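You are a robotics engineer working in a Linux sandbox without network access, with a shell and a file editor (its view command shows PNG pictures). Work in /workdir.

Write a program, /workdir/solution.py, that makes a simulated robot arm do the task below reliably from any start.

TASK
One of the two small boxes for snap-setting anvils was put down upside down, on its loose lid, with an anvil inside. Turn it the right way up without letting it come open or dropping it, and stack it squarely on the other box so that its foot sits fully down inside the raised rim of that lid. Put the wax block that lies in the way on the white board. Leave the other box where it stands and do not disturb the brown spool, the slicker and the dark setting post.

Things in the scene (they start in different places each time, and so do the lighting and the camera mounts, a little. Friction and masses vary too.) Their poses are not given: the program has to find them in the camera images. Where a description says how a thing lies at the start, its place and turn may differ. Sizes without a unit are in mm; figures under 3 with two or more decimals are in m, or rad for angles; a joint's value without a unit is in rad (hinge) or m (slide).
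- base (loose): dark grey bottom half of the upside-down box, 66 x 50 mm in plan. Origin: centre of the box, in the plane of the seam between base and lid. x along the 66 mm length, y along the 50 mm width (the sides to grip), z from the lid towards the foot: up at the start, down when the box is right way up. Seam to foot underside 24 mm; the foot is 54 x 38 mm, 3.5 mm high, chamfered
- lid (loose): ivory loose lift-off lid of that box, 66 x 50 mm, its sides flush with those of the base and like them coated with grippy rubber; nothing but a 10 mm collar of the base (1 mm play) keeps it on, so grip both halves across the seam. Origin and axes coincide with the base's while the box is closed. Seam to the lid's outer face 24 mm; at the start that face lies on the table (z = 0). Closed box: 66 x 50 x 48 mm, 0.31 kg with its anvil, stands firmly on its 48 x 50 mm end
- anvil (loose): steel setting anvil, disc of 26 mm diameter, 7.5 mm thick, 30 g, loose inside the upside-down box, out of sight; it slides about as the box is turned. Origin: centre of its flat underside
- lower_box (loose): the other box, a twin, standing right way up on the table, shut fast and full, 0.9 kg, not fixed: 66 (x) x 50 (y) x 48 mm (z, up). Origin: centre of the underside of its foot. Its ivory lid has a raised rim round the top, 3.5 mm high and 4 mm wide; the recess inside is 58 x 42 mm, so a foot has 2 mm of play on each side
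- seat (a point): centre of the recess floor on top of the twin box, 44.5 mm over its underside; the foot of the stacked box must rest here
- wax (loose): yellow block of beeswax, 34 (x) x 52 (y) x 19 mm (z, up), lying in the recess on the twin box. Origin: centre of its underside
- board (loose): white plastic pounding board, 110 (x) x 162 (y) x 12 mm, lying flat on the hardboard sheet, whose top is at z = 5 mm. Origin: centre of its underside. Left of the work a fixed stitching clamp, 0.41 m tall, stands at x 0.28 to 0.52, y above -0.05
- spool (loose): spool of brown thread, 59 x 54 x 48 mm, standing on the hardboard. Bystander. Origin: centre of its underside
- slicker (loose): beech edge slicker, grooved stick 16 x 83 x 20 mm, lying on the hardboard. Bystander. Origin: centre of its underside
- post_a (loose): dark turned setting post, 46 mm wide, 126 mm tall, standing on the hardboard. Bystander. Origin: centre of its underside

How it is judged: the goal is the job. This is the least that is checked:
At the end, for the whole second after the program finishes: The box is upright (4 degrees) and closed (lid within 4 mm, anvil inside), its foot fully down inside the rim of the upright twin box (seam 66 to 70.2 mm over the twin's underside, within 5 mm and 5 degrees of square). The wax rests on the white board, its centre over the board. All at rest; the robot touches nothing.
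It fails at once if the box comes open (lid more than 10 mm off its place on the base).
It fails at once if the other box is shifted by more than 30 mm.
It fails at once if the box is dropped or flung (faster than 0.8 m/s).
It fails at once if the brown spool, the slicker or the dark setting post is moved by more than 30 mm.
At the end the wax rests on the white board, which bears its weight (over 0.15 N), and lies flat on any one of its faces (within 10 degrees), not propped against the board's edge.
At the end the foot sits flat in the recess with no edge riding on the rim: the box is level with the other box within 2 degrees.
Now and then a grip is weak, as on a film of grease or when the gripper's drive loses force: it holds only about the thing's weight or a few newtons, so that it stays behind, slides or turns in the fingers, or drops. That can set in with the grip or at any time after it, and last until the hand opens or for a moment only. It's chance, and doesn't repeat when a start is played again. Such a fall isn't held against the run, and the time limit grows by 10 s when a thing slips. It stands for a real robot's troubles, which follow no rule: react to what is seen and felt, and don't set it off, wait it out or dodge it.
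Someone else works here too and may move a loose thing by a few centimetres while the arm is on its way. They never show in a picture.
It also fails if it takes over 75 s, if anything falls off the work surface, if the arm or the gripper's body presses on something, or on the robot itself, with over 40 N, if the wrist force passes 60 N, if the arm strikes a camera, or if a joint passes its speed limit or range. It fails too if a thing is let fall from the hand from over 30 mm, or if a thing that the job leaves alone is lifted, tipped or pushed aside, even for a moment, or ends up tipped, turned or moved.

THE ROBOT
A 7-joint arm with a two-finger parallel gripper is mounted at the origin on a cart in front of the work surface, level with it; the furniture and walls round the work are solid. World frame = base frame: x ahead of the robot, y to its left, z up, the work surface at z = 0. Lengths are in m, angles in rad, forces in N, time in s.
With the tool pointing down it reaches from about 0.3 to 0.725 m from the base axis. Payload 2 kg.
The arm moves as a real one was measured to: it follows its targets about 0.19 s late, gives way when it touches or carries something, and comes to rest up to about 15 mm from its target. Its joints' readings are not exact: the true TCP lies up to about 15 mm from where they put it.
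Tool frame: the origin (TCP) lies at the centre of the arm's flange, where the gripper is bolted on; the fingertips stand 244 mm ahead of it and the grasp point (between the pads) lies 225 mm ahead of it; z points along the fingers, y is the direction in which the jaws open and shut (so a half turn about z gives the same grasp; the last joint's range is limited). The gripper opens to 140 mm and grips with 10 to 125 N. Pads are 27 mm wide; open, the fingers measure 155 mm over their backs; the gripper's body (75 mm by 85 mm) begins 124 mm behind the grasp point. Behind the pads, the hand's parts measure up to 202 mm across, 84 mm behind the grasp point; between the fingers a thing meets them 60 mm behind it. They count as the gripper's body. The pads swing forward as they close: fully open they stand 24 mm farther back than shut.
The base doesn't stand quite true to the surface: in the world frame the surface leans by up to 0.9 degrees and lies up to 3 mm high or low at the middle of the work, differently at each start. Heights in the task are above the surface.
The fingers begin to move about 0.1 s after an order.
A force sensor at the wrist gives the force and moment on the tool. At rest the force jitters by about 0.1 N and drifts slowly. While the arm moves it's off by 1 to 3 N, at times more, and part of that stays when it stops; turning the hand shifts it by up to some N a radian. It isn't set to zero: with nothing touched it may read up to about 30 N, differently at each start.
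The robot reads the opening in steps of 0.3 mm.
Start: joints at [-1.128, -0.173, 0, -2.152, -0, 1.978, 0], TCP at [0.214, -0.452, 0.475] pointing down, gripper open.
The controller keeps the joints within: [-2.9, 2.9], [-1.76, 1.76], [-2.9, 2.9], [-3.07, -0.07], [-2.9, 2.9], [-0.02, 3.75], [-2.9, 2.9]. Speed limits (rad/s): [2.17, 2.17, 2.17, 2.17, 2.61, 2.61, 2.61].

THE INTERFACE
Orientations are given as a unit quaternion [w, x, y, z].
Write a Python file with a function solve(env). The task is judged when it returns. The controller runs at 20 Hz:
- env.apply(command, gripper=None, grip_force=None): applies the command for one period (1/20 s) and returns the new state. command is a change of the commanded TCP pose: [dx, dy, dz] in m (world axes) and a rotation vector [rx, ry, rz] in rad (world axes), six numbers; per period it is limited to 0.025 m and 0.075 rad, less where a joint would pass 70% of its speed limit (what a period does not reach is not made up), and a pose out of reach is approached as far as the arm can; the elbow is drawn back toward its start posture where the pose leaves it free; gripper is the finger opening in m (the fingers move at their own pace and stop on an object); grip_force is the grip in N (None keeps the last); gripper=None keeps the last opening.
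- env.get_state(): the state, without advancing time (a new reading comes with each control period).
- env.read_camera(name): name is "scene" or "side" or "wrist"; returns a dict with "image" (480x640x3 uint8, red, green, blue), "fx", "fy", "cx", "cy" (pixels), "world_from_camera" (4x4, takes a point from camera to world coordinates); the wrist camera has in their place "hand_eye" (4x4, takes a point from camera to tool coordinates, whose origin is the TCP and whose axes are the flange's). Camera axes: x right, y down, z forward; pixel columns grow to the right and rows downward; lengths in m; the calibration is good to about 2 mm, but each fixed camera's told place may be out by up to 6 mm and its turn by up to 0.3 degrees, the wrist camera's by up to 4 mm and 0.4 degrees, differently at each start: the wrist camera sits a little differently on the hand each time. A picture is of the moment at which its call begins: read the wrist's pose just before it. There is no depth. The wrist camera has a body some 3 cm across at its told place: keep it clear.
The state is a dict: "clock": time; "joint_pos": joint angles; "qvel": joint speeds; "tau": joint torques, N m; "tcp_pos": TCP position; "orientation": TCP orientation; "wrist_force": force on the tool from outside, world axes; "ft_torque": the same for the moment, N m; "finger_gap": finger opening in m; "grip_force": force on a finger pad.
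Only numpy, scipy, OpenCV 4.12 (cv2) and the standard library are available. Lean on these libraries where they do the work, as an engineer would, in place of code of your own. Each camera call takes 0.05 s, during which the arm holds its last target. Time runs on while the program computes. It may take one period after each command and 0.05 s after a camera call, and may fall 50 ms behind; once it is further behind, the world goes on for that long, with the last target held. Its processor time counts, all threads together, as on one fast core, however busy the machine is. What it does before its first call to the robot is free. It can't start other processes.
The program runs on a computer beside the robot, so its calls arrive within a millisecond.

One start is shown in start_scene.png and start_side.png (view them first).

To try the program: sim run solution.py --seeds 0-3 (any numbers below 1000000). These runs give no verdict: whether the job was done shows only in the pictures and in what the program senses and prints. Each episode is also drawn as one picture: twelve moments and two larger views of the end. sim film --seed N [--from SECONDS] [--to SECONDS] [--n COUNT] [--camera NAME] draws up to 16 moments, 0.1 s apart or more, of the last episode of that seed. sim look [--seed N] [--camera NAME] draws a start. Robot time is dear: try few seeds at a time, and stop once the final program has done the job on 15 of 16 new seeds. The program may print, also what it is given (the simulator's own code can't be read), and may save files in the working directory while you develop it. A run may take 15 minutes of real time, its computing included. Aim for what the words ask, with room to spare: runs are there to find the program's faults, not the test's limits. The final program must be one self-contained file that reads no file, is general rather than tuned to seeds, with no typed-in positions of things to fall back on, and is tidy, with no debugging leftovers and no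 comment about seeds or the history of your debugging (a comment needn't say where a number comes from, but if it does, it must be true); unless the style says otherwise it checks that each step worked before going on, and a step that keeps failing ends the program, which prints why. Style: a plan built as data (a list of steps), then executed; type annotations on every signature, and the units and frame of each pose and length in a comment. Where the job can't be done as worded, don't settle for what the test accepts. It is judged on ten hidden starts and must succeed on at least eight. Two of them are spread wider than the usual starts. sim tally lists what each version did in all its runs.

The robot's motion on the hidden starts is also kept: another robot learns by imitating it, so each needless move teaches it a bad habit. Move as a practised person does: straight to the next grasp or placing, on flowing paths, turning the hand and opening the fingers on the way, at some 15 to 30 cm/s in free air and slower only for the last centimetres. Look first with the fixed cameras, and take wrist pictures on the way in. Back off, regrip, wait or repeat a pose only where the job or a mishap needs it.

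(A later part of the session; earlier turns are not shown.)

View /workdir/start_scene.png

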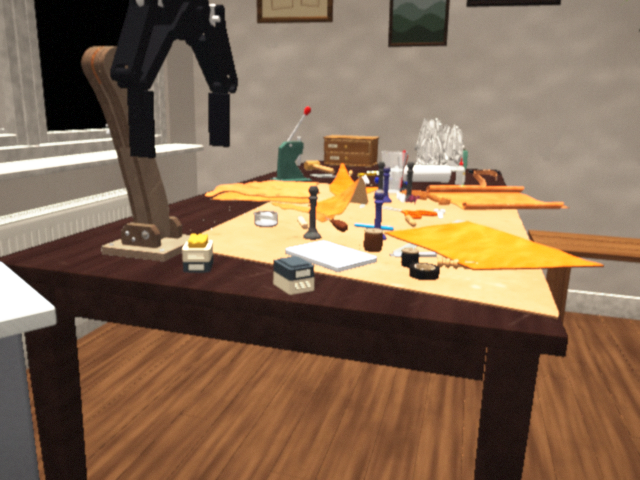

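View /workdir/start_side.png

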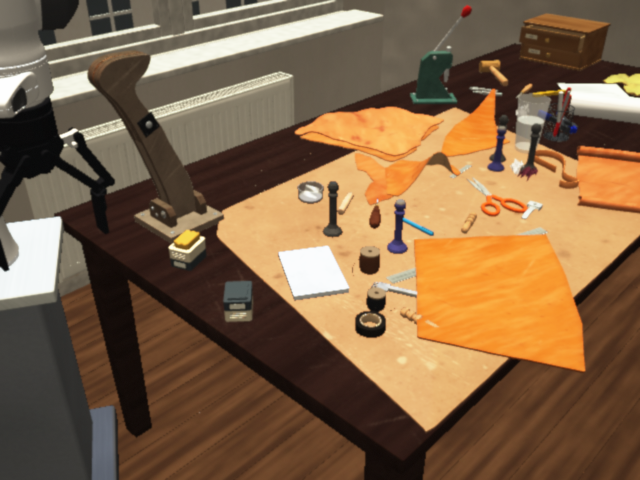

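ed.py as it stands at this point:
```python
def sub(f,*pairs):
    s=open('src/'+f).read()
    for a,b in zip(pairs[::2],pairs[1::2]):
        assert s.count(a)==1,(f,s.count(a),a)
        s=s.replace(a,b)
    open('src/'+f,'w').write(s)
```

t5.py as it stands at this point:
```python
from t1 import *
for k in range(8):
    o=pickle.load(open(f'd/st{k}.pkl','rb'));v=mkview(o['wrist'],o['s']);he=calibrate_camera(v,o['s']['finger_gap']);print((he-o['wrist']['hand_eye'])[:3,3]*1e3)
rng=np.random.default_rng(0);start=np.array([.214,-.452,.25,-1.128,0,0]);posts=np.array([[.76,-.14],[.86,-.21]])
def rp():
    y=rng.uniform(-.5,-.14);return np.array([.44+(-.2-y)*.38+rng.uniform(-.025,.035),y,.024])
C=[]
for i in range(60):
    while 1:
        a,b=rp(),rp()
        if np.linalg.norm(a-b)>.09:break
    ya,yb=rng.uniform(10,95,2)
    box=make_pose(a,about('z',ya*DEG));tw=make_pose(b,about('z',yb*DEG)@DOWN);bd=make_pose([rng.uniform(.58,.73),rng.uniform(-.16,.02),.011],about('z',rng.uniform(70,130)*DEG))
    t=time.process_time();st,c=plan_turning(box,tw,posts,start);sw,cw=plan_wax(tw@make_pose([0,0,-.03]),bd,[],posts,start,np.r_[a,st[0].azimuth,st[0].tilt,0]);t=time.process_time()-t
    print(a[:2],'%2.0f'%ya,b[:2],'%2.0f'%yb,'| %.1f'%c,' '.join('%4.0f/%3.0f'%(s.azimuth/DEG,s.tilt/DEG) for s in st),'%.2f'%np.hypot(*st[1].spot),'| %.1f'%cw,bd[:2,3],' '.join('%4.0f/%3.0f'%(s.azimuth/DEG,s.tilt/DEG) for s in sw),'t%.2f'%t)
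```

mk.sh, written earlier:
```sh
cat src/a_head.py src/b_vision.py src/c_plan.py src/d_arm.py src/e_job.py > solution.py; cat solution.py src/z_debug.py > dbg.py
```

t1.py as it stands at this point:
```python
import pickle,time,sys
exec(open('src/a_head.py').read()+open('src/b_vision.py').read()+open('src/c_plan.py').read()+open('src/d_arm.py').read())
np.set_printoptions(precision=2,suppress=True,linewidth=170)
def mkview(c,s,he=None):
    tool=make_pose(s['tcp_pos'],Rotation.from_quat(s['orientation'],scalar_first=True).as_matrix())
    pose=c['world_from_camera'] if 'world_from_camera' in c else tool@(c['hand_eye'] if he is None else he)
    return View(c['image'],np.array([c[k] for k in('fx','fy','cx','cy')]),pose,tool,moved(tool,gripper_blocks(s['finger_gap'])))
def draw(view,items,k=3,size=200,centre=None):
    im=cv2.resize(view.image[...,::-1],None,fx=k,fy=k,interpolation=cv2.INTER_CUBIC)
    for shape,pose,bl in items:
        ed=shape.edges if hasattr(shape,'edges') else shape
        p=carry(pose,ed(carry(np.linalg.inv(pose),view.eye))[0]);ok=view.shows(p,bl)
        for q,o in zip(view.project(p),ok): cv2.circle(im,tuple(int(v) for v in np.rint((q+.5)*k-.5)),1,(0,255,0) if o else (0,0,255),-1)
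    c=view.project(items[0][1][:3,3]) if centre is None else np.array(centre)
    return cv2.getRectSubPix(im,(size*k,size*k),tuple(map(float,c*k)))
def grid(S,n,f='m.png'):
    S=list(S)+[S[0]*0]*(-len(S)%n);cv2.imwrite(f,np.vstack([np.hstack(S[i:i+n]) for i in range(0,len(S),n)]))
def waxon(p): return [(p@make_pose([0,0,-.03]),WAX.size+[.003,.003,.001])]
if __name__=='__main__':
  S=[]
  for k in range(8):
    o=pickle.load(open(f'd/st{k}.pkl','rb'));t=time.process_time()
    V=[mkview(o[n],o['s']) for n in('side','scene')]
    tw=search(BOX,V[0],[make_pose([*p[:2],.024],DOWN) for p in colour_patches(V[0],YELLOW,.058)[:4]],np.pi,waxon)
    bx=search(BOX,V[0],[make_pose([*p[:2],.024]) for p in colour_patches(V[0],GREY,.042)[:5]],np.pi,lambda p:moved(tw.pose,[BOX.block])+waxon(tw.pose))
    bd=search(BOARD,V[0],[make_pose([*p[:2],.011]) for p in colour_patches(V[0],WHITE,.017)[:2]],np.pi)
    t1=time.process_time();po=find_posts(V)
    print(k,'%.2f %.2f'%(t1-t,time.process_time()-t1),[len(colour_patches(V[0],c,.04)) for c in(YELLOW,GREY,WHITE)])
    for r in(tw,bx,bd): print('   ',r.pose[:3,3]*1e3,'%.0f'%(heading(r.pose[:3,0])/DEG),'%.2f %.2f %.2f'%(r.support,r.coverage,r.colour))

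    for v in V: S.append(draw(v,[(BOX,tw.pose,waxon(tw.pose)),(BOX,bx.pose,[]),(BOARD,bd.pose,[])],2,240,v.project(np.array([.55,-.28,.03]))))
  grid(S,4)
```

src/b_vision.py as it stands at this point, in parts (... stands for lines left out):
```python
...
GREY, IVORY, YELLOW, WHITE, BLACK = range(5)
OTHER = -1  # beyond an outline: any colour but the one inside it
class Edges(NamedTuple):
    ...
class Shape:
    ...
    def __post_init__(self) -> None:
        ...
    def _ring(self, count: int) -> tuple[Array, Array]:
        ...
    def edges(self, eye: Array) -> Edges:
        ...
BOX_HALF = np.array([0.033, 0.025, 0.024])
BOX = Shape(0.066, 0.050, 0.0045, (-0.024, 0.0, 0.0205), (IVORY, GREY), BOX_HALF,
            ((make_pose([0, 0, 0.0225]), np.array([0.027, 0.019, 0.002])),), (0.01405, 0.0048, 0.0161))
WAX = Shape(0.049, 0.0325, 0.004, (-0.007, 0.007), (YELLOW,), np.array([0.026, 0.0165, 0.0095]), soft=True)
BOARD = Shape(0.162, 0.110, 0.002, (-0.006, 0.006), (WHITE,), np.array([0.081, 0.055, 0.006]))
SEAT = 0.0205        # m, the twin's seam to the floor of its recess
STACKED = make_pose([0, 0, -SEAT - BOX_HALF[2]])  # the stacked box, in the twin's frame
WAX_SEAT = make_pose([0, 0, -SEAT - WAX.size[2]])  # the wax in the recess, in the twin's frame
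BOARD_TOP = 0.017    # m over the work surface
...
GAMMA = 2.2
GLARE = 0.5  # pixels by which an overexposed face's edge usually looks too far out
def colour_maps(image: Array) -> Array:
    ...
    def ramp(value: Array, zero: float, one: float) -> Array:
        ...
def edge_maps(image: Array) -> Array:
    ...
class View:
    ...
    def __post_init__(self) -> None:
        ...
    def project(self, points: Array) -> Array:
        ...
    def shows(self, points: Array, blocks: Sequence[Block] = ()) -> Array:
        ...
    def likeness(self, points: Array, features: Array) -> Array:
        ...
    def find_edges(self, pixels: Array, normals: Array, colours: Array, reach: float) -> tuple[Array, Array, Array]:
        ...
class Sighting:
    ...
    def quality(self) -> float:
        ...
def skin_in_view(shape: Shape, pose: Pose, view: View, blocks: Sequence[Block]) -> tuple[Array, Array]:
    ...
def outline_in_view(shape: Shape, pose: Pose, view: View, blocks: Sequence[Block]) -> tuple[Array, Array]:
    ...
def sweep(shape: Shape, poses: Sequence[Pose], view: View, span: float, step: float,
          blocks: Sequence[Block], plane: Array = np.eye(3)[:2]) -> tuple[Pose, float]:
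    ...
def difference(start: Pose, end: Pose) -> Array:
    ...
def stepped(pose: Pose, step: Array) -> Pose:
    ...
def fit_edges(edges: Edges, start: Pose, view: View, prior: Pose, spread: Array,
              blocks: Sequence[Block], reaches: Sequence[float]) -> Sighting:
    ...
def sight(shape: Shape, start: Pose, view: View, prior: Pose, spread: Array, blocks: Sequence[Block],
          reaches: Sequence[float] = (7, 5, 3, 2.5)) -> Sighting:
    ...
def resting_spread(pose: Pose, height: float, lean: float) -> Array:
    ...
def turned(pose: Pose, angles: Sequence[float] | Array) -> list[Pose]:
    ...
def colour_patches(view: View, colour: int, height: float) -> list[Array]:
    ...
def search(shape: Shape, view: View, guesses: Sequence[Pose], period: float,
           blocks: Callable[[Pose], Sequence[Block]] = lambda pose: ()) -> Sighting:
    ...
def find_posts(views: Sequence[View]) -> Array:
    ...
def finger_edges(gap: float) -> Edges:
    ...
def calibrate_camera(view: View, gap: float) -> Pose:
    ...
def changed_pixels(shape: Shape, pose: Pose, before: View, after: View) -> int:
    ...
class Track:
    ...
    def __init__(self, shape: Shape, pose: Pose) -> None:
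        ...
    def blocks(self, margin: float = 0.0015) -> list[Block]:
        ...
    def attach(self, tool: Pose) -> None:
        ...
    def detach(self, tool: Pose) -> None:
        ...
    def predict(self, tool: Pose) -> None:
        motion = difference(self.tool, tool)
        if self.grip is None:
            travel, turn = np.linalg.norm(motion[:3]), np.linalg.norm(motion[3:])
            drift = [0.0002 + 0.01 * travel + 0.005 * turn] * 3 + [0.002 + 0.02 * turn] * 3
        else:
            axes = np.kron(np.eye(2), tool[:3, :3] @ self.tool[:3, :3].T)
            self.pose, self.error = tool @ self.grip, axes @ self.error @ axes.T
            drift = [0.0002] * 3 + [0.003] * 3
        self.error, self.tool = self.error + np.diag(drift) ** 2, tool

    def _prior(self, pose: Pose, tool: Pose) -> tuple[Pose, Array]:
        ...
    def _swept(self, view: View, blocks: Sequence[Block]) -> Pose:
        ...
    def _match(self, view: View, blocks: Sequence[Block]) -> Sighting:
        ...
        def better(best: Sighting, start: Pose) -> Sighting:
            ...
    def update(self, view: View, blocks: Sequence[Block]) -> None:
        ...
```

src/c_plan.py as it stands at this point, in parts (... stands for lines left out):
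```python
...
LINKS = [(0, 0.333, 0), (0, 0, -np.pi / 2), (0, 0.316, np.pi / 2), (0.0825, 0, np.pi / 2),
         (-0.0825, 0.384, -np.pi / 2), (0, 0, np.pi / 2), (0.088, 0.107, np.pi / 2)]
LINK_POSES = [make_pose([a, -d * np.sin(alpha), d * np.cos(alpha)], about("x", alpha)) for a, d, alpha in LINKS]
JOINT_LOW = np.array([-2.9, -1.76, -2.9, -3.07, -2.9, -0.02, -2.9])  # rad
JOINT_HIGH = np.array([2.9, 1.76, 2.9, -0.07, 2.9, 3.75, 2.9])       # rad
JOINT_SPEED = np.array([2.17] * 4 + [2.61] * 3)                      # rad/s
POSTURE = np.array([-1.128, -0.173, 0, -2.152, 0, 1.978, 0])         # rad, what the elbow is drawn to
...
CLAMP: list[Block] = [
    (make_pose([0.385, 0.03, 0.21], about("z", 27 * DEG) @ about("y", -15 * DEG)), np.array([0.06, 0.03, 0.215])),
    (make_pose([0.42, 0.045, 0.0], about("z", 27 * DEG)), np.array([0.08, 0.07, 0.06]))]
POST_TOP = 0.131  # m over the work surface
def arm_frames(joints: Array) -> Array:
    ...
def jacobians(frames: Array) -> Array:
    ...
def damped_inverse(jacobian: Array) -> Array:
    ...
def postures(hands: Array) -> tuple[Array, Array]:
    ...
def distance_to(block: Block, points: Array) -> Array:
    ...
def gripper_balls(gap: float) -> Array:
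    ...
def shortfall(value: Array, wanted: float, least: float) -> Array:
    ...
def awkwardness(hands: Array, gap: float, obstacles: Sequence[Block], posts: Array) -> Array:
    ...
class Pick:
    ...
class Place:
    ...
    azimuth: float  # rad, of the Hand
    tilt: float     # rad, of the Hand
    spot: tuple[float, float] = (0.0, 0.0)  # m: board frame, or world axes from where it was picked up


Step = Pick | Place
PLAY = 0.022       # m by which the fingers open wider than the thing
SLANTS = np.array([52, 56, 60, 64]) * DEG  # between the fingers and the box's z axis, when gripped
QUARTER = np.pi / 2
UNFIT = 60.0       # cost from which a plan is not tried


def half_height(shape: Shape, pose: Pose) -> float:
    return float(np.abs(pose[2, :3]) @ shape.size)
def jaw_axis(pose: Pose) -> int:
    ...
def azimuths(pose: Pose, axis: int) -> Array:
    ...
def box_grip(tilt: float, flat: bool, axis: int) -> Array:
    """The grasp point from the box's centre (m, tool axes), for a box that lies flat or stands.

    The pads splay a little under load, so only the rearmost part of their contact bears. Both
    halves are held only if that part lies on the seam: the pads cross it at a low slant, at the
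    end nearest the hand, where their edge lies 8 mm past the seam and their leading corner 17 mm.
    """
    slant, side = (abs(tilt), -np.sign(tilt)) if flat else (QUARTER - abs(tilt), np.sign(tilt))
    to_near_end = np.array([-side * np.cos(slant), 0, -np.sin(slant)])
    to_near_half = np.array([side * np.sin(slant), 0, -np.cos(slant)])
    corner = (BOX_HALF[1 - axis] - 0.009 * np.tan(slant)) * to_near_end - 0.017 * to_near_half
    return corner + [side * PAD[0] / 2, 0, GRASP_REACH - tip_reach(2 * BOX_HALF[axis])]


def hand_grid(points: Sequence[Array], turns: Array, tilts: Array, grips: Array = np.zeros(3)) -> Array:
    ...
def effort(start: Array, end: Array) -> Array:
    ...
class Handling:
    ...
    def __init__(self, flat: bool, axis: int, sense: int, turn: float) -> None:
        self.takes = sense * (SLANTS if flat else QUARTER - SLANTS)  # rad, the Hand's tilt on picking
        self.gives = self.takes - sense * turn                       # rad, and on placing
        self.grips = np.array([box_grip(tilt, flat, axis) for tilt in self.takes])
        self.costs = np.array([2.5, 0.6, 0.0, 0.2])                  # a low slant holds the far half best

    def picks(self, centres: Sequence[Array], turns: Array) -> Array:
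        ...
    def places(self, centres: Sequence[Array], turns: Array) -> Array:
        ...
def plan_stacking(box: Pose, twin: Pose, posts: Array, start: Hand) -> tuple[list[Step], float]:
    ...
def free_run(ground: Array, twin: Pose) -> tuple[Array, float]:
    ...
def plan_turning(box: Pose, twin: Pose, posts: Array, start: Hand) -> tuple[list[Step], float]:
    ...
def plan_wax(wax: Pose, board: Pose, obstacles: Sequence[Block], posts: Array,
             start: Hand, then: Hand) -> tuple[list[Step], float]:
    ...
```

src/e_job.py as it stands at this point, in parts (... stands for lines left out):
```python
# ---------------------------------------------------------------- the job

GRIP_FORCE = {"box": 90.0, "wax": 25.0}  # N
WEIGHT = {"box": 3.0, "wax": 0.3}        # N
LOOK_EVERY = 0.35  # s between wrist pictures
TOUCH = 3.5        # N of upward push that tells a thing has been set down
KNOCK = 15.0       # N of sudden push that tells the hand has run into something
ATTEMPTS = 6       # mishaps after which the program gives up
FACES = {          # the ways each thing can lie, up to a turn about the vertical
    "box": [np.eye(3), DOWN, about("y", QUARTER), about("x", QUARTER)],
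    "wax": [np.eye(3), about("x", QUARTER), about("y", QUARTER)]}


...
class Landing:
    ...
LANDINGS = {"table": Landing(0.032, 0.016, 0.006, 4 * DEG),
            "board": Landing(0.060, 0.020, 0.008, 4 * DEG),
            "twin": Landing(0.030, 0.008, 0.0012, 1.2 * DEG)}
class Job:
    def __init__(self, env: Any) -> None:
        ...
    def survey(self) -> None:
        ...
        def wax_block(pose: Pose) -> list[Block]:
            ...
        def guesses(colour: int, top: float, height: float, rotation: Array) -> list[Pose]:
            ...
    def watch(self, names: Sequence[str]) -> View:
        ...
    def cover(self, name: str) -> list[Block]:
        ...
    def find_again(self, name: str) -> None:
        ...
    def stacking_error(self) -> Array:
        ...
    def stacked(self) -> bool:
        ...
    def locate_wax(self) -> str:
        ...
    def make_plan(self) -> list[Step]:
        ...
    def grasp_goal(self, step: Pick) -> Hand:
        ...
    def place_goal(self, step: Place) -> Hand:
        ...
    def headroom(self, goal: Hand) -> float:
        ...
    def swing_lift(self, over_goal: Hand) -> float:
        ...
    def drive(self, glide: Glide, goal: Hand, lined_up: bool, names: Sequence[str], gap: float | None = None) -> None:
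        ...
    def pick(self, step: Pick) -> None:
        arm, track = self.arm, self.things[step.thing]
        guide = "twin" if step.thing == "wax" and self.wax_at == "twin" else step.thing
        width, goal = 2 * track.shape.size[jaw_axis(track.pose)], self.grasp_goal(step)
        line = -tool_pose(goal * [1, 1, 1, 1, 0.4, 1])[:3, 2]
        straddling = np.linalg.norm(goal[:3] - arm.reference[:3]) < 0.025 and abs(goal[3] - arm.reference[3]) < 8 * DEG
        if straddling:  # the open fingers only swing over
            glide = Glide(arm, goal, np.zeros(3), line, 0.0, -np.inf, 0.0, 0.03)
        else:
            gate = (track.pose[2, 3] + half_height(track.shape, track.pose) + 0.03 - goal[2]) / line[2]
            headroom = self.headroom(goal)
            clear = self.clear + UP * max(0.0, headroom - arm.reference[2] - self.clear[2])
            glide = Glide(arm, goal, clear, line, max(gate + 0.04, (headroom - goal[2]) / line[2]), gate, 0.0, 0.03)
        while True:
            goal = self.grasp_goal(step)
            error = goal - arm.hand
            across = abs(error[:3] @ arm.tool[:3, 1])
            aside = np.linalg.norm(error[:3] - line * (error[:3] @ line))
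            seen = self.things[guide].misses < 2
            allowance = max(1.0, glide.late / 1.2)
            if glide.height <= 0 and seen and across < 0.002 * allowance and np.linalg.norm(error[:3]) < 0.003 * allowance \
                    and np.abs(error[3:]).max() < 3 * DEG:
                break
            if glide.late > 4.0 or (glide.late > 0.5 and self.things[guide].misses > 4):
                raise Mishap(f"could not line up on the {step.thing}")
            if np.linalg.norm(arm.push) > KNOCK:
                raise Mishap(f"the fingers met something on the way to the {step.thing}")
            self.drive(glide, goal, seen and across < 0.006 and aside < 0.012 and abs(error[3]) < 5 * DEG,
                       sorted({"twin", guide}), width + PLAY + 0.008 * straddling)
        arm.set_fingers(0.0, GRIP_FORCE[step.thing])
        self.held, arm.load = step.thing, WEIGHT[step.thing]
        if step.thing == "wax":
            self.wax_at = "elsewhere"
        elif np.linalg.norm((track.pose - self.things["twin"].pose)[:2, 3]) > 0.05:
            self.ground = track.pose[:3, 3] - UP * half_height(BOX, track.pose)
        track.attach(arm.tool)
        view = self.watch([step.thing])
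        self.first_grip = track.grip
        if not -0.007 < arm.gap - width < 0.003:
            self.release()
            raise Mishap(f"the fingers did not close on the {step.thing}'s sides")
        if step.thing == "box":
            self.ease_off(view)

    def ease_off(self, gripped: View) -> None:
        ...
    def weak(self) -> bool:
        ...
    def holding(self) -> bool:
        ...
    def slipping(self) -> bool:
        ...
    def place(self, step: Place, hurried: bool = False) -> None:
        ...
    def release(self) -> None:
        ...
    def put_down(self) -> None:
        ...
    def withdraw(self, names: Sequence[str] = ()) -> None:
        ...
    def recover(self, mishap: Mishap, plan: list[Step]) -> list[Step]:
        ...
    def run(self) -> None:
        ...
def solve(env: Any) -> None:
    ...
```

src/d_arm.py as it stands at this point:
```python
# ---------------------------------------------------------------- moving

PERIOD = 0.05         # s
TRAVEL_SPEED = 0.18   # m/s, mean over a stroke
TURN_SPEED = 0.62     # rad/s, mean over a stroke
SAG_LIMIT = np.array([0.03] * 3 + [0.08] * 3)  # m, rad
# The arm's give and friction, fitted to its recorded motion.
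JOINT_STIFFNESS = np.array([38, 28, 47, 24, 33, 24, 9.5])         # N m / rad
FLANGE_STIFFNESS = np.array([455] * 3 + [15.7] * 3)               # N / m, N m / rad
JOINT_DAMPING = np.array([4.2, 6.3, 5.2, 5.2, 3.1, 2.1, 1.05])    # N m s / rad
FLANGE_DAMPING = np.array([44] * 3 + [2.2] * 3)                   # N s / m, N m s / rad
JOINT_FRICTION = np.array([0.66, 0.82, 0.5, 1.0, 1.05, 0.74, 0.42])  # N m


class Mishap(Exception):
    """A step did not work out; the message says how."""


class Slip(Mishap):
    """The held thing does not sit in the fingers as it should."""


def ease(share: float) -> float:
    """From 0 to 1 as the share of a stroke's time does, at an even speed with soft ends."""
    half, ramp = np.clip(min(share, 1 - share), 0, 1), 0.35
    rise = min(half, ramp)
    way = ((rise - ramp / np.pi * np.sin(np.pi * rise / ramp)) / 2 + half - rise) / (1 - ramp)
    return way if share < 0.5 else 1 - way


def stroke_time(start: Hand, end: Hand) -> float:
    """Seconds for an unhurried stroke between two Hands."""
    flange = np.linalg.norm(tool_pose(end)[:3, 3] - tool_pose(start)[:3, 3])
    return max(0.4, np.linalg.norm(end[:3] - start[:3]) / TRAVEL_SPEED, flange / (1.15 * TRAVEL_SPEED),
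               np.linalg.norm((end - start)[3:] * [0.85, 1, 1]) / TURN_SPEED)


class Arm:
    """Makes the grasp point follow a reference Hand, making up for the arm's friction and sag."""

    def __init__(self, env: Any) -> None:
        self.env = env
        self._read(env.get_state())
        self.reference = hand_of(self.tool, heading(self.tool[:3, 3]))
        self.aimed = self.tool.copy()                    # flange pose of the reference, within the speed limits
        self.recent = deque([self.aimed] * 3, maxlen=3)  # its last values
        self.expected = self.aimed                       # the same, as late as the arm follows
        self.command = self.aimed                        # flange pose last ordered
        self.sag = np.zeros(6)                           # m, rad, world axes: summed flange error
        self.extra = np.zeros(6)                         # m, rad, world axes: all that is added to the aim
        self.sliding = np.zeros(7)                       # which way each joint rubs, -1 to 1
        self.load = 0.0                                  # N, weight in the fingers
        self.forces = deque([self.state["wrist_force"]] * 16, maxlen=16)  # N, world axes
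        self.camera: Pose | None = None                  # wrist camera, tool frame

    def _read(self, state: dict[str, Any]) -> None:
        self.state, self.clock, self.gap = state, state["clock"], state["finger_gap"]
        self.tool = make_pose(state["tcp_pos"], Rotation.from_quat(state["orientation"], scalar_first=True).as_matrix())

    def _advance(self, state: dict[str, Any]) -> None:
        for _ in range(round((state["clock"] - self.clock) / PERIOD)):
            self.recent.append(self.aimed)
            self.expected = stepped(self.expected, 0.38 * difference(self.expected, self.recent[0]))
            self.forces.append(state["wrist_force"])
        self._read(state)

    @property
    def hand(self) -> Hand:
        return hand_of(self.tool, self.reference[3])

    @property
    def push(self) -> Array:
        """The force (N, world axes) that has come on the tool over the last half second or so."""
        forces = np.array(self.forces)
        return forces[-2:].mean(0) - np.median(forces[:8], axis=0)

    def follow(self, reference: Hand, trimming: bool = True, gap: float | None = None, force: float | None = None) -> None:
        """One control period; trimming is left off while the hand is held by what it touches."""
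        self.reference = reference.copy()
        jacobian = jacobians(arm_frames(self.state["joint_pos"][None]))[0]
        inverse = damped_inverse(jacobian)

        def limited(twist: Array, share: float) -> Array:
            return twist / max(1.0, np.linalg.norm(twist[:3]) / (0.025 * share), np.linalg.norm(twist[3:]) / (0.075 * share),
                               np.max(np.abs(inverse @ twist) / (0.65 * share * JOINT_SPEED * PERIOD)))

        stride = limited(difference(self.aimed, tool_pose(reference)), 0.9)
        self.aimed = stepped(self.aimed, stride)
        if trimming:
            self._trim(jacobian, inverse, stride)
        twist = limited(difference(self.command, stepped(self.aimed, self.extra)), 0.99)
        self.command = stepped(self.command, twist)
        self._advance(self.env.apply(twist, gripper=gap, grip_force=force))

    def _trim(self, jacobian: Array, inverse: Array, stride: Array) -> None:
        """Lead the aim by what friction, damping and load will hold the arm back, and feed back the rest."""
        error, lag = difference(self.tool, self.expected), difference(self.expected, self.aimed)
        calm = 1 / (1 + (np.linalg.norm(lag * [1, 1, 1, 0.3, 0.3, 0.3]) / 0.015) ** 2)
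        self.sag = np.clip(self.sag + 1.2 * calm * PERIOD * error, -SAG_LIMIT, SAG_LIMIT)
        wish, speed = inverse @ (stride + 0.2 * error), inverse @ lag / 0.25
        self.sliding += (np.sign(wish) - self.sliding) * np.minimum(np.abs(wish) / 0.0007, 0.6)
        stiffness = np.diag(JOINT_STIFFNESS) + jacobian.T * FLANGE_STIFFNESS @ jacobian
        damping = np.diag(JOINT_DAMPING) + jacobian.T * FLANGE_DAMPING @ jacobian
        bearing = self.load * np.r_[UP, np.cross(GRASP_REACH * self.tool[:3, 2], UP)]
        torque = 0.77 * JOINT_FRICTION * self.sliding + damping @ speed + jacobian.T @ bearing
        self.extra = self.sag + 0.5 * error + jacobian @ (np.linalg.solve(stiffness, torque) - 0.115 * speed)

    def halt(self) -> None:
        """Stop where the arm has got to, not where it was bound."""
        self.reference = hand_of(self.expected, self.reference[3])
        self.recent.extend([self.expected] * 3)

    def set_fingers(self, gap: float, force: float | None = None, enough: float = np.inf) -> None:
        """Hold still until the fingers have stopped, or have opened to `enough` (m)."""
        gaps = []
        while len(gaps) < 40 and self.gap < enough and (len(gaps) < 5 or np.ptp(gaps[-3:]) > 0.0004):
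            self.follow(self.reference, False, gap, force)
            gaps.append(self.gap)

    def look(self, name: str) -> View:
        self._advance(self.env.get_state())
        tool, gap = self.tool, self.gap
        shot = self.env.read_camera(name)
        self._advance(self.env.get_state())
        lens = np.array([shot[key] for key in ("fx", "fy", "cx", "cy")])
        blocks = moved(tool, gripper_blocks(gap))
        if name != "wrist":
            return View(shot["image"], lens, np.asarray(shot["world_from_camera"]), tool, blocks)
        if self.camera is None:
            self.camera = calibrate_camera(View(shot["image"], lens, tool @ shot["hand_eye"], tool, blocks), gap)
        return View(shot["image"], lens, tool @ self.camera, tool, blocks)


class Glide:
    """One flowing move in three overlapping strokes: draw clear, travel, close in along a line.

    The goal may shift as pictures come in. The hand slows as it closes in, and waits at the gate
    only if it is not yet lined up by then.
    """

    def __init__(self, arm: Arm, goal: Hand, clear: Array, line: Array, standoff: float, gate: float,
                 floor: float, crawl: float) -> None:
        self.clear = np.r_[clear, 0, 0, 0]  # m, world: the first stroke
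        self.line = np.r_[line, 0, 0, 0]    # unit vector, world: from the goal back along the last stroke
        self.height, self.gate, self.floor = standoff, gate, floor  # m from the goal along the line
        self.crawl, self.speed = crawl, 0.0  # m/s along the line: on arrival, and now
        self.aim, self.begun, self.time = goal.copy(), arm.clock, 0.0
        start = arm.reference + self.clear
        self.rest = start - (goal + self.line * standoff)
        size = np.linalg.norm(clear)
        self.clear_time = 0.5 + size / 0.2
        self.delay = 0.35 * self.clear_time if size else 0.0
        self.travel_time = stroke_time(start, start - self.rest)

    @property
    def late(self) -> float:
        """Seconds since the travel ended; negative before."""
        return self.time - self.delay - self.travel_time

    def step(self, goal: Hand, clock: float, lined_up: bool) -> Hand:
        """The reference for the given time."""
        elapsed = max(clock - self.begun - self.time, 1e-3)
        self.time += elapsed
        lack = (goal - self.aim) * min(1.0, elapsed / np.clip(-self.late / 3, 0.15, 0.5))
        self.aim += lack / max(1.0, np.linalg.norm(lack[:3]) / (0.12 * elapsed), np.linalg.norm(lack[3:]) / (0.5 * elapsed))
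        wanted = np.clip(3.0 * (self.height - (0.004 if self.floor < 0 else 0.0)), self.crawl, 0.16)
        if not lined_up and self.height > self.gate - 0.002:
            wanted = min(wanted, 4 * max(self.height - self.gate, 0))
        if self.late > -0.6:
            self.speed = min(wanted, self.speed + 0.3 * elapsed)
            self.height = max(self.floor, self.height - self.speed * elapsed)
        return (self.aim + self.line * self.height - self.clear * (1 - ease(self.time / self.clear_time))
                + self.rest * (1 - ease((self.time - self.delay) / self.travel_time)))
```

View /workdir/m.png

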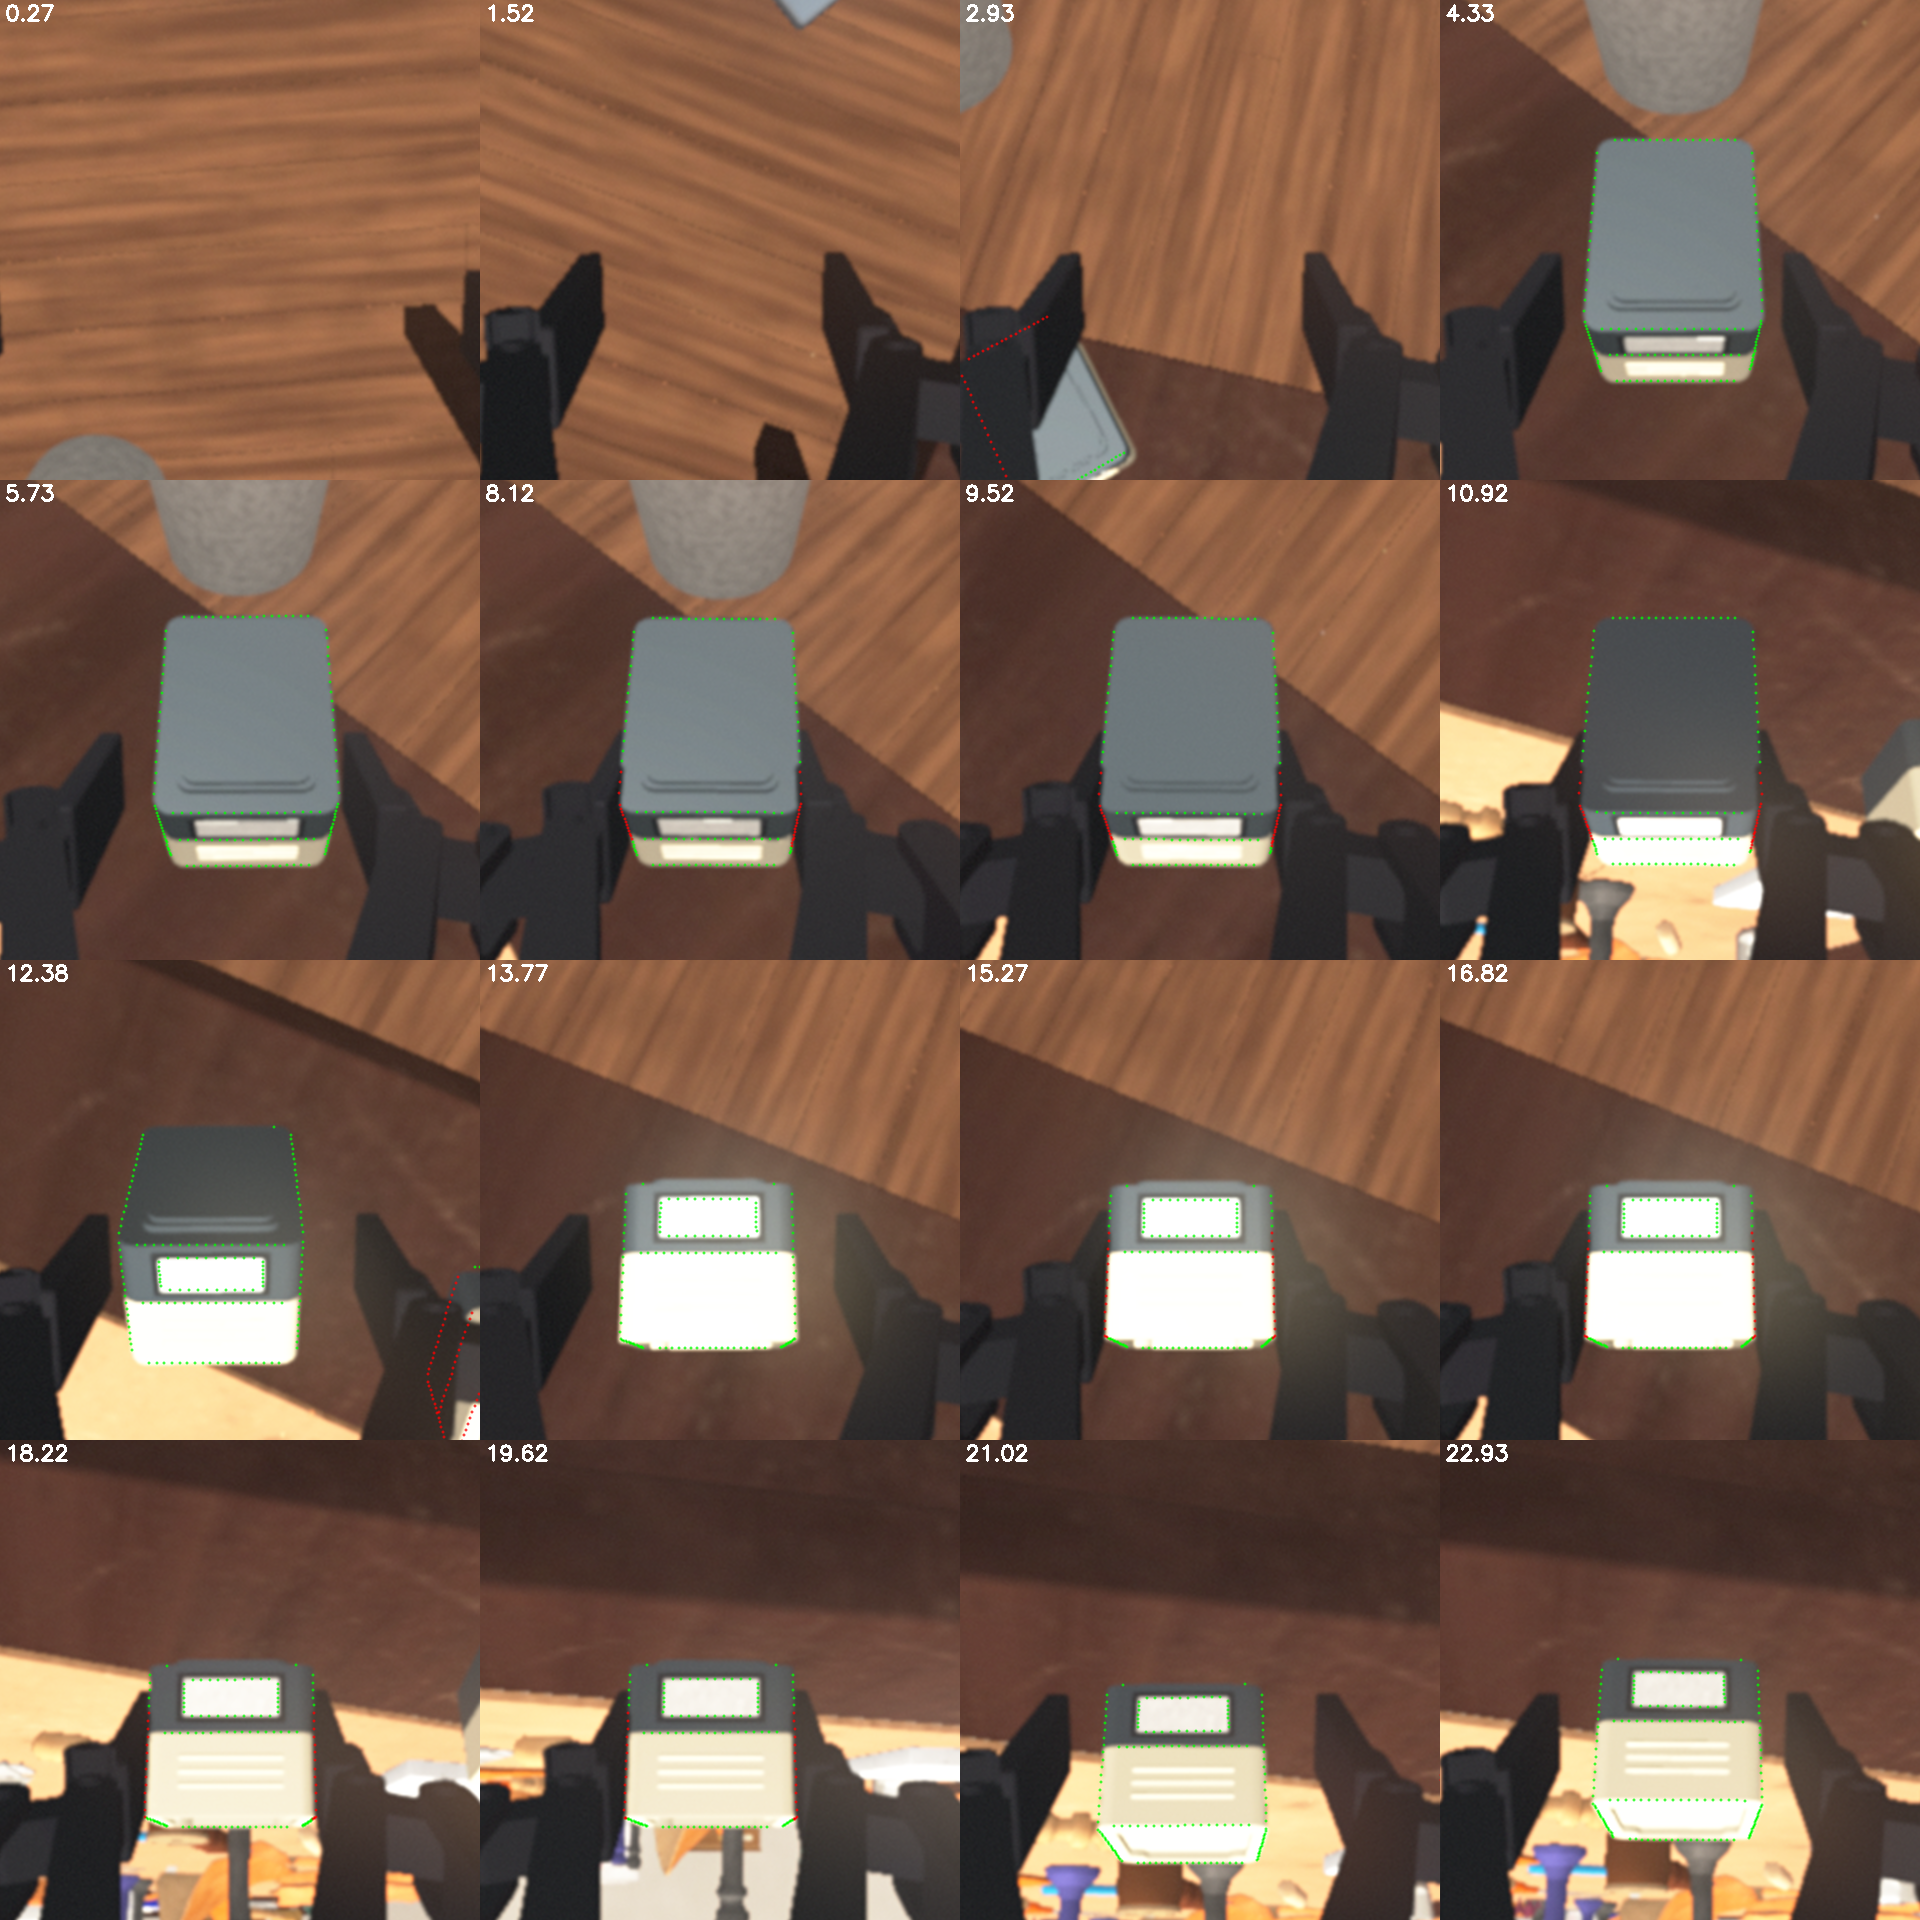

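```bash
cd /workdir && python3 - <<'EOF'
from ed import sub
sub('b_vision.py','drift = [0.0002] * 3 + [0.003] * 3','drift = [0.0004] * 3 + [0.003] * 3')
sub('c_plan.py','np.array([52, 56, 60, 64]) * DEG','np.array([45, 50, 54, 58]) * DEG',
'edge lies 8 mm past','edge lies 11 mm past','0.009 * np.tan(slant)','0.006 * np.tan(slant)',
'np.array([2.5, 0.6, 0.0, 0.2])                  # a low slant holds the far half best','np.array([1.5, 0.4, 0.0, 0.1])                  # flatter pads hold the far half better')
sub('e_job.py','"box": 90.0','"box": 100.0',
'> 100:','> 220:',
'''KNOCK = 15.0 ''','''SNAG = 7.0         # N of push against the fingers that tells they have landed on something
KNOCK = 15.0 ''',
'''        while True:
            goal = self.grasp_goal(step)
''','''        free = arm.force  # N, as last read well short of the grasp
        while True:
            goal = self.grasp_goal(step)
            if glide.height > 0.02 or straddling and glide.late < -0.5:
                free = arm.force
''',
'''            if np.linalg.norm(arm.push) > KNOCK:
                raise Mishap(f"the fingers''','''            if np.linalg.norm(arm.push) > KNOCK or (arm.force - free)[2] > SNAG:
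                raise Mishap(f"the fingers''')
sub('d_arm.py','''    @property
    def push(self) -> Array:
        """The force (N, world axes) that has come on the tool over the last half second or so."""
        forces = np.array(self.forces)
        return forces[-2:].mean(0) - np.median(forces[:8], axis=0)
''','''    @property
    def force(self) -> Array:
        """The wrist's reading (N, world axes), with its unknown offset."""
        return (self.forces[-1] + self.forces[-2]) / 2

    @property
    def push(self) -> Array:
        """The force (N, world axes) that has come on the tool over the last half second or so."""
        return self.force - np.median(np.array(self.forces)[:8], axis=0)
''')
EOF
sh mk.sh; python3 t5.py | tail -60
```

```bash
cd /workdir && sim run dbg.py --seeds 1
```

```text
[ 0.46 -0.27] 79 [ 0.52 -0.49] 88 | 4.1 -101/ 58 -101/-32 -101/ 40  -92/-50 0.08 | 7.1 [ 0.67 -0.03]  -92/  9  -62/  9 t0.09
[ 0.45 -0.16] 13 [ 0.58 -0.5 ] 72 | 8.4 -167/ 58 -127/-32 -127/ 45 -108/-45 0.20 | 9.6 [ 0.61 -0.  ]   72/ 18  -78/ 18 t0.15
[ 0.51 -0.39] 67 [ 0.53 -0.49] 65 | 21.0   67/ 45   67/-45   67/ 40 -115/-50 0.00 | 6.6 [ 0.67 -0.09]   65/-18   65/-18 t0.07
[ 0.44 -0.15] 43 [ 0.48 -0.27] 21 | 10.9 -137/ 45    3/-45    3/ 36   21/-54 0.00 | 6.2 [ 0.69 -0.07] -159/ 18 -129/ 18 t0.06
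[ 0.52 -0.33] 59 [ 0.42 -0.16] 37 | 5.7 -121/ 54   -1/-36   -1/ 36   37/-54 0.04 | 5.4 [ 0.67 -0.1 ] -143/ 18 -113/ 18 t0.08
[ 0.42 -0.18] 81 [ 0.45 -0.28] 77 | 33.2  -99/ 45    1/-45    1/ 36   77/-54 0.00 | 6.0 [ 0.62 -0.  ] -103/ 18  -73/ 18 t0.07
[ 0.56 -0.43] 63 [ 0.49 -0.37] 89 | 23.7 -117/ 45 -137/-45 -137/ 45  -91/-45 0.00 | 7.2 [0.65 0.01]  -91/ 18  -61/ 18 t0.06
[ 0.51 -0.35] 49 [ 0.45 -0.14] 74 | 5.7 -131/ 54    9/-36    9/ 32   74/-58 0.04 | 5.3 [ 0.65 -0.06] -106/ 18 -106/ 18 t0.08
[ 0.52 -0.35] 20 [ 0.49 -0.24] 72 | 6.0 -160/ 54   20/-36   20/ 32   72/-58 0.00 | 8.7 [0.72 0.01] -108/ 18 -108/ 18 t0.06
[ 0.55 -0.42] 56 [ 0.42 -0.17] 48 | 6.3 -124/ 50   -4/-40   -4/ 36   48/-54 0.16 | 5.0 [ 0.72 -0.15] -132/ 18 -132/ 18 t0.12
[ 0.42 -0.2 ] 92 [ 0.51 -0.38] 58 | 4.4  -88/ 54   12/-36   12/ 32   58/-58 0.08 | 4.2 [ 0.62 -0.12] -122/ 18  -92/ 18 t0.09
[ 0.53 -0.45] 80 [ 0.41 -0.17] 45 | 8.4   80/ 45   60/-45   60/ 36   45/-54 0.04 | 5.4 [ 0.7  -0.16]   45/-18   45/-18 t0.11
[ 0.44 -0.22] 85 [ 0.54 -0.4 ] 53 | 4.7  -95/ 54    5/-36    5/ 32   53/-58 0.08 | 13.5 [0.63 0.02] -127/ 18  -97/ 18 t0.09
[ 0.56 -0.43] 91 [ 0.46 -0.21] 89 | 8.0   91/ 45   71/-45   71/ 32   89/-58 0.08 | 7.2 [ 0.69 -0.01]   89/-18   89/-18 t0.10
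[ 0.55 -0.45] 44 [ 0.44 -0.24] 87 | 5.9 -136/ 54   64/-36   64/ 32   87/-58 0.08 | 5.1 [ 0.66 -0.06]  -93/ 18  -93/ 18 t0.10
[ 0.49 -0.31] 59 [ 0.58 -0.47] 11 | 4.7 -121/ 54   -1/-36   -1/ 32   11/-58 0.00 | 26.8 [0.7  0.02] -169/ -9 -139/ -9 t0.08
[ 0.5  -0.38] 59 [ 0.45 -0.26] 61 | 5.0 -121/ 54   59/-36   59/ 32   61/-58 0.00 | 4.7 [ 0.72 -0.15] -119/ 18 -119/ 18 t0.07
[ 0.44 -0.23] 72 [ 0.48 -0.36] 17 | 6.1 -108/ 50   12/-40   12/ 36   17/-54 0.00 | 20.2 [ 0.64 -0.  ] -163/ 18 -133/ 18 t0.07
[ 0.52 -0.47] 52 [ 0.45 -0.19] 24 | 6.8   52/ 54   52/-36   52/ 36   24/-54 0.04 | 6.5 [ 0.68 -0.1 ]   24/-18   54/-18 t0.12
[ 0.5  -0.33] 59 [ 0.43 -0.22] 27 | 5.4 -121/ 54   19/-36   19/ 36   27/-54 0.00 | 7.6 [ 0.7  -0.07] -153/ 18 -123/ 18 t0.07
[ 0.56 -0.43] 79 [ 0.45 -0.21] 61 | 16.5   79/ 45   59/-45   59/ 32   61/-58 0.08 | 7.6 [0.68 0.  ]   61/-18   91/-18 t0.11
[ 0.44 -0.2 ] 76 [ 0.54 -0.38] 51 | 5.0 -104/ 54   16/-36   16/ 32   51/-58 0.08 | 6.8 [ 0.64 -0.  ] -129/ 18  -99/ 18 t0.09
[ 0.43 -0.21] 56 [ 0.5  -0.37] 20 | 4.8 -124/ 54   16/-36   16/ 32   20/-58 0.04 | 4.4 [ 0.64 -0.16] -160/  0 -160/  0 t0.08
[ 0.45 -0.15] 93 [ 0.53 -0.35] 53 | 5.1  -87/ 54   13/-36   13/ 32   53/-58 0.08 | 6.7 [0.69 0.  ] -127/ 18  -97/ 18 t0.09
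[ 0.45 -0.19] 59 [ 0.53 -0.39] 18 | 5.2 -121/ 54   19/-36   19/ 32   18/-58 0.08 | 4.6 [ 0.64 -0.15] -162/  9 -132/  9 t0.09
[ 0.5  -0.34] 34 [ 0.56 -0.45] 26 | 5.3 -146/ 54   14/-36   14/ 32   26/-58 0.00 | 9.9 [ 0.71 -0.06] -154/ 18 -124/ 18 t0.06
[ 0.41 -0.16] 24 [ 0.46 -0.32] 85 | 8.2 -156/ 50    4/-40    4/ 36   85/-54 0.04 | 6.3 [ 0.7  -0.06]  -95/ 18  -95/ 18 t0.08
[ 0.48 -0.27] 59 [ 0.53 -0.47] 44 | 5.3 -121/ 54   -1/-36   -1/ 32   44/-58 0.04 | 8.1 [0.73 0.01] -136/ 18 -106/ 18 t0.09
[ 0.49 -0.29] 71 [ 0.53 -0.45] 87 | 5.7 -109/ 58  -89/-32  -89/ 40  -93/-50 0.04 | 3.9 [ 0.63 -0.12]  -93/  9  -93/  9 t0.08
[ 0.48 -0.29] 12 [ 0.5  -0.41] 59 | 6.5 -168/ 58 -148/-32 -148/ 36   59/-54 0.00 | 11.4 [0.61 0.02] -121/ 18  -91/ 18 t0.07
[ 0.49 -0.34] 65 [ 0.54 -0.42] 72 | 10.7 -115/ 50  -95/-40  -95/ 45 -108/-45 0.00 | 4.2 [ 0.59 -0.1 ] -108/ 18 -108/ 18 t0.07
[ 0.47 -0.35] 24 [ 0.56 -0.43] 82 | 6.5 -156/ 58 -136/-32 -136/ 45  -98/-45 0.00 | 7.3 [ 0.7  -0.09]  -98/ 18 -128/ 18 t0.07
[ 0.43 -0.23] 27 [ 0.49 -0.35] 90 | 14.3 -153/ 50  -13/-40  -13/ 45   90/-45 0.00 | 3.6 [ 0.59 -0.16]  -90/  9  -90/  9 t0.07
[ 0.51 -0.29] 86 [ 0.46 -0.2 ] 64 | 5.6  -94/ 50    6/-40    6/ 32   64/-58 0.00 | 4.4 [ 0.63 -0.06] -116/ 18  -86/ 18 t0.07
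[ 0.48 -0.26] 45 [ 0.55 -0.46] 62 | 7.2 -135/ 58 -135/-32 -135/ 45 -118/-45 0.08 | 6.8 [ 0.68 -0.05] -118/ 18  -88/ 18 t0.09
[ 0.48 -0.25] 67 [ 0.56 -0.43] 55 | 6.5 -113/ 58  -33/-32  -33/ 36   55/-54 0.00 | 7.1 [ 0.71 -0.07] -125/ 18  -95/ 18 t0.09
[ 0.5  -0.41] 68 [ 0.48 -0.24] 41 | 6.5 -112/ 50   28/-40   28/ 32   41/-58 0.00 | 6.3 [ 0.67 -0.06] -139/ 18 -109/ 18 t0.08
[ 0.49 -0.36] 14 [ 0.46 -0.18] 27 | 6.0 -166/ 58 -166/-32 -166/ 36   27/-54 0.00 | 11.4 [ 0.68 -0.02] -153/ 18 -123/ 18 t0.08
[ 0.51 -0.43] 28 [ 0.51 -0.32] 16 | 5.1 -152/ 58 -132/-32 -132/ 36   16/-54 0.00 | 5.2 [ 0.66 -0.13] -164/  9 -134/  9 t0.06
[ 0.47 -0.22] 34 [ 0.49 -0.36] 41 | 5.9 -146/ 54   14/-36   14/ 32   41/-58 0.00 | 5.5 [ 0.67 -0.06] -139/ 18 -109/ 18 t0.07
[ 0.48 -0.28] 56 [ 0.5  -0.38] 62 | 13.2 -124/ 50   -4/-40   -4/ 36   62/-54 0.00 | 4.4 [ 0.67 -0.09] -118/ 18 -118/ 18 t0.06
[ 0.47 -0.18] 51 [ 0.49 -0.41] 26 | 5.3 -129/ 54   11/-36   11/ 32   26/-58 0.08 | 12.0 [0.73 0.  ] -154/ 18 -124/ 18 t0.09
[ 0.47 -0.32] 22 [ 0.52 -0.39] 11 | 5.4 -158/ 54  -58/-36  -58/ 32   11/-58 0.00 | 16.7 [ 0.65 -0.02] -169/ 18 -139/ 18 t0.07
[ 0.47 -0.22] 27 [ 0.5  -0.41] 47 | 6.0 -153/ 54    7/-36    7/ 32   47/-58 0.04 | 4.3 [ 0.66 -0.12] -133/  9 -133/  9 t0.08
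[ 0.43 -0.19] 71 [ 0.5  -0.32] 23 | 6.3 -109/ 50   11/-40   11/ 32   23/-58 0.00 | 8.4 [ 0.62 -0.03] -157/ 18 -127/ 18 t0.06
[ 0.43 -0.18] 30 [ 0.49 -0.35] 65 | 6.3 -150/ 54   10/-36   10/ 36   65/-54 0.04 | 6.7 [ 0.62 -0.  ] -115/ 18  -85/ 18 t0.08
[ 0.47 -0.31] 42 [ 0.42 -0.21] 50 | 5.2 -138/ 54    2/-36    2/ 36   50/-54 0.00 | 4.7 [ 0.61 -0.1 ] -130/ 18 -130/ 18 t0.07
[ 0.49 -0.4 ] 66 [ 0.47 -0.24] 68 | 5.9 -114/ 50   66/-40   66/ 36   68/-54 0.00 | 3.8 [ 0.67 -0.14] -112/  9 -112/  9 t0.08
[ 0.54 -0.5 ] 20 [ 0.49 -0.35] 46 | 5.7 -160/ 54   40/-36   40/ 32   46/-58 0.04 | 5.7 [ 0.67 -0.09] -134/ 18 -134/ 18 t0.08
[ 0.51 -0.42] 46 [ 0.47 -0.23] 22 | 5.1 -134/ 54 -114/-36 -114/ 36   22/-54 0.00 | 10.5 [ 0.68 -0.03] -158/ 18 -128/ 18 t0.09
[ 0.55 -0.4 ] 31 [ 0.54 -0.49] 72 | 38.8 -149/ 58 -129/-32 -129/ 40 -108/-50 0.00 | 6.0 [ 0.66 -0.08] -108/  9 -108/  9 t0.07
[ 0.43 -0.23] 48 [ 0.54 -0.41] 85 | 7.4 -132/ 58 -152/-32 -152/ 45  -95/-45 0.08 | 6.1 [ 0.67 -0.02]  -95/ 18  -95/ 18 t0.09
[ 0.53 -0.45] 35 [ 0.49 -0.36] 46 | 5.4 -145/ 58 -125/-32 -125/ 36   46/-54 0.00 | 8.3 [ 0.72 -0.08] -134/ 18 -104/ 18 t0.07
[ 0.53 -0.42] 31 [ 0.44 -0.21] 72 | 6.0 -149/ 54   71/-36   71/ 32   72/-58 0.04 | 4.2 [ 0.65 -0.13] -108/  9 -108/  9 t0.09
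[ 0.52 -0.44] 65 [ 0.52 -0.34] 33 | 27.5 -115/ 45   45/-45   45/ 32   33/-58 0.00 | 7.1 [ 0.69 -0.08] -147/ 18 -117/ 18 t0.07
[ 0.52 -0.35] 44 [ 0.57 -0.49] 52 | 6.0 -136/ 58 -116/-32 -116/ 40 -128/-50 0.04 | 10.9 [0.61 0.01] -128/ 18  -98/ 18 t0.08
[ 0.49 -0.3 ] 81 [ 0.44 -0.19] 55 | 4.8  -99/ 54    1/-36    1/ 32   55/-58 0.00 | 6.9 [ 0.72 -0.03] -125/ 18  -95/ 18 t0.07
[ 0.45 -0.16] 62 [ 0.52 -0.46] 33 | 5.2 -118/ 54    2/-36    2/ 32   33/-58 0.16 | 4.6 [ 0.64 -0.13] -147/  9 -117/  9 t0.11
[ 0.42 -0.19] 77 [ 0.48 -0.31] 50 | 7.2 -103/ 45   -3/-45   -3/ 36   50/-54 0.00 | 6.3 [ 0.69 -0.06] -130/ 18 -100/ 18 t0.07
[ 0.44 -0.22] 27 [ 0.49 -0.3 ] 13 | 5.9 -153/ 54    7/-36    7/ 36   13/-54 0.00 | 22.4 [ 0.73 -0.01] -167/ 18 -137/ 18 t0.06
```

```text
seed 1: ran (25.53 s, 0.53 s of it while the program computed)
  peaks (forces smoothed over 0.04 s; joint_speed as a share of its limit): {'wrist_N': 8.36, 'joint_speed': 0.52}
  printed:
    0.34 pick wax  48/-18 
    4.12 place wax board 78/-18 
    6.17 release  
    6.42 pick box  73/45 
       changed 0 gap 45.8 l0 -16.8 bite -7.6
    10.72 place box table 53/-45 
    14.97 release  
    15.18 pick box  53/32 
       changed 0 gap 46.1 l0 14.9 bite -8.6
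    18.57 place box twin 48/-58 
    22.77 release  [ 1.3 -0.4 -0.3  0.1  0.3  0.1]
    22.98 withdraw  
    Done: the wax is on the board and the box is stacked.
    end 24.0 [ 1.6  0.7  0.7  0.1 -0.4  0.7]
    log 3
seed 1 drawn, picture: /workdir/pics/film_17_1.png
1 run
```

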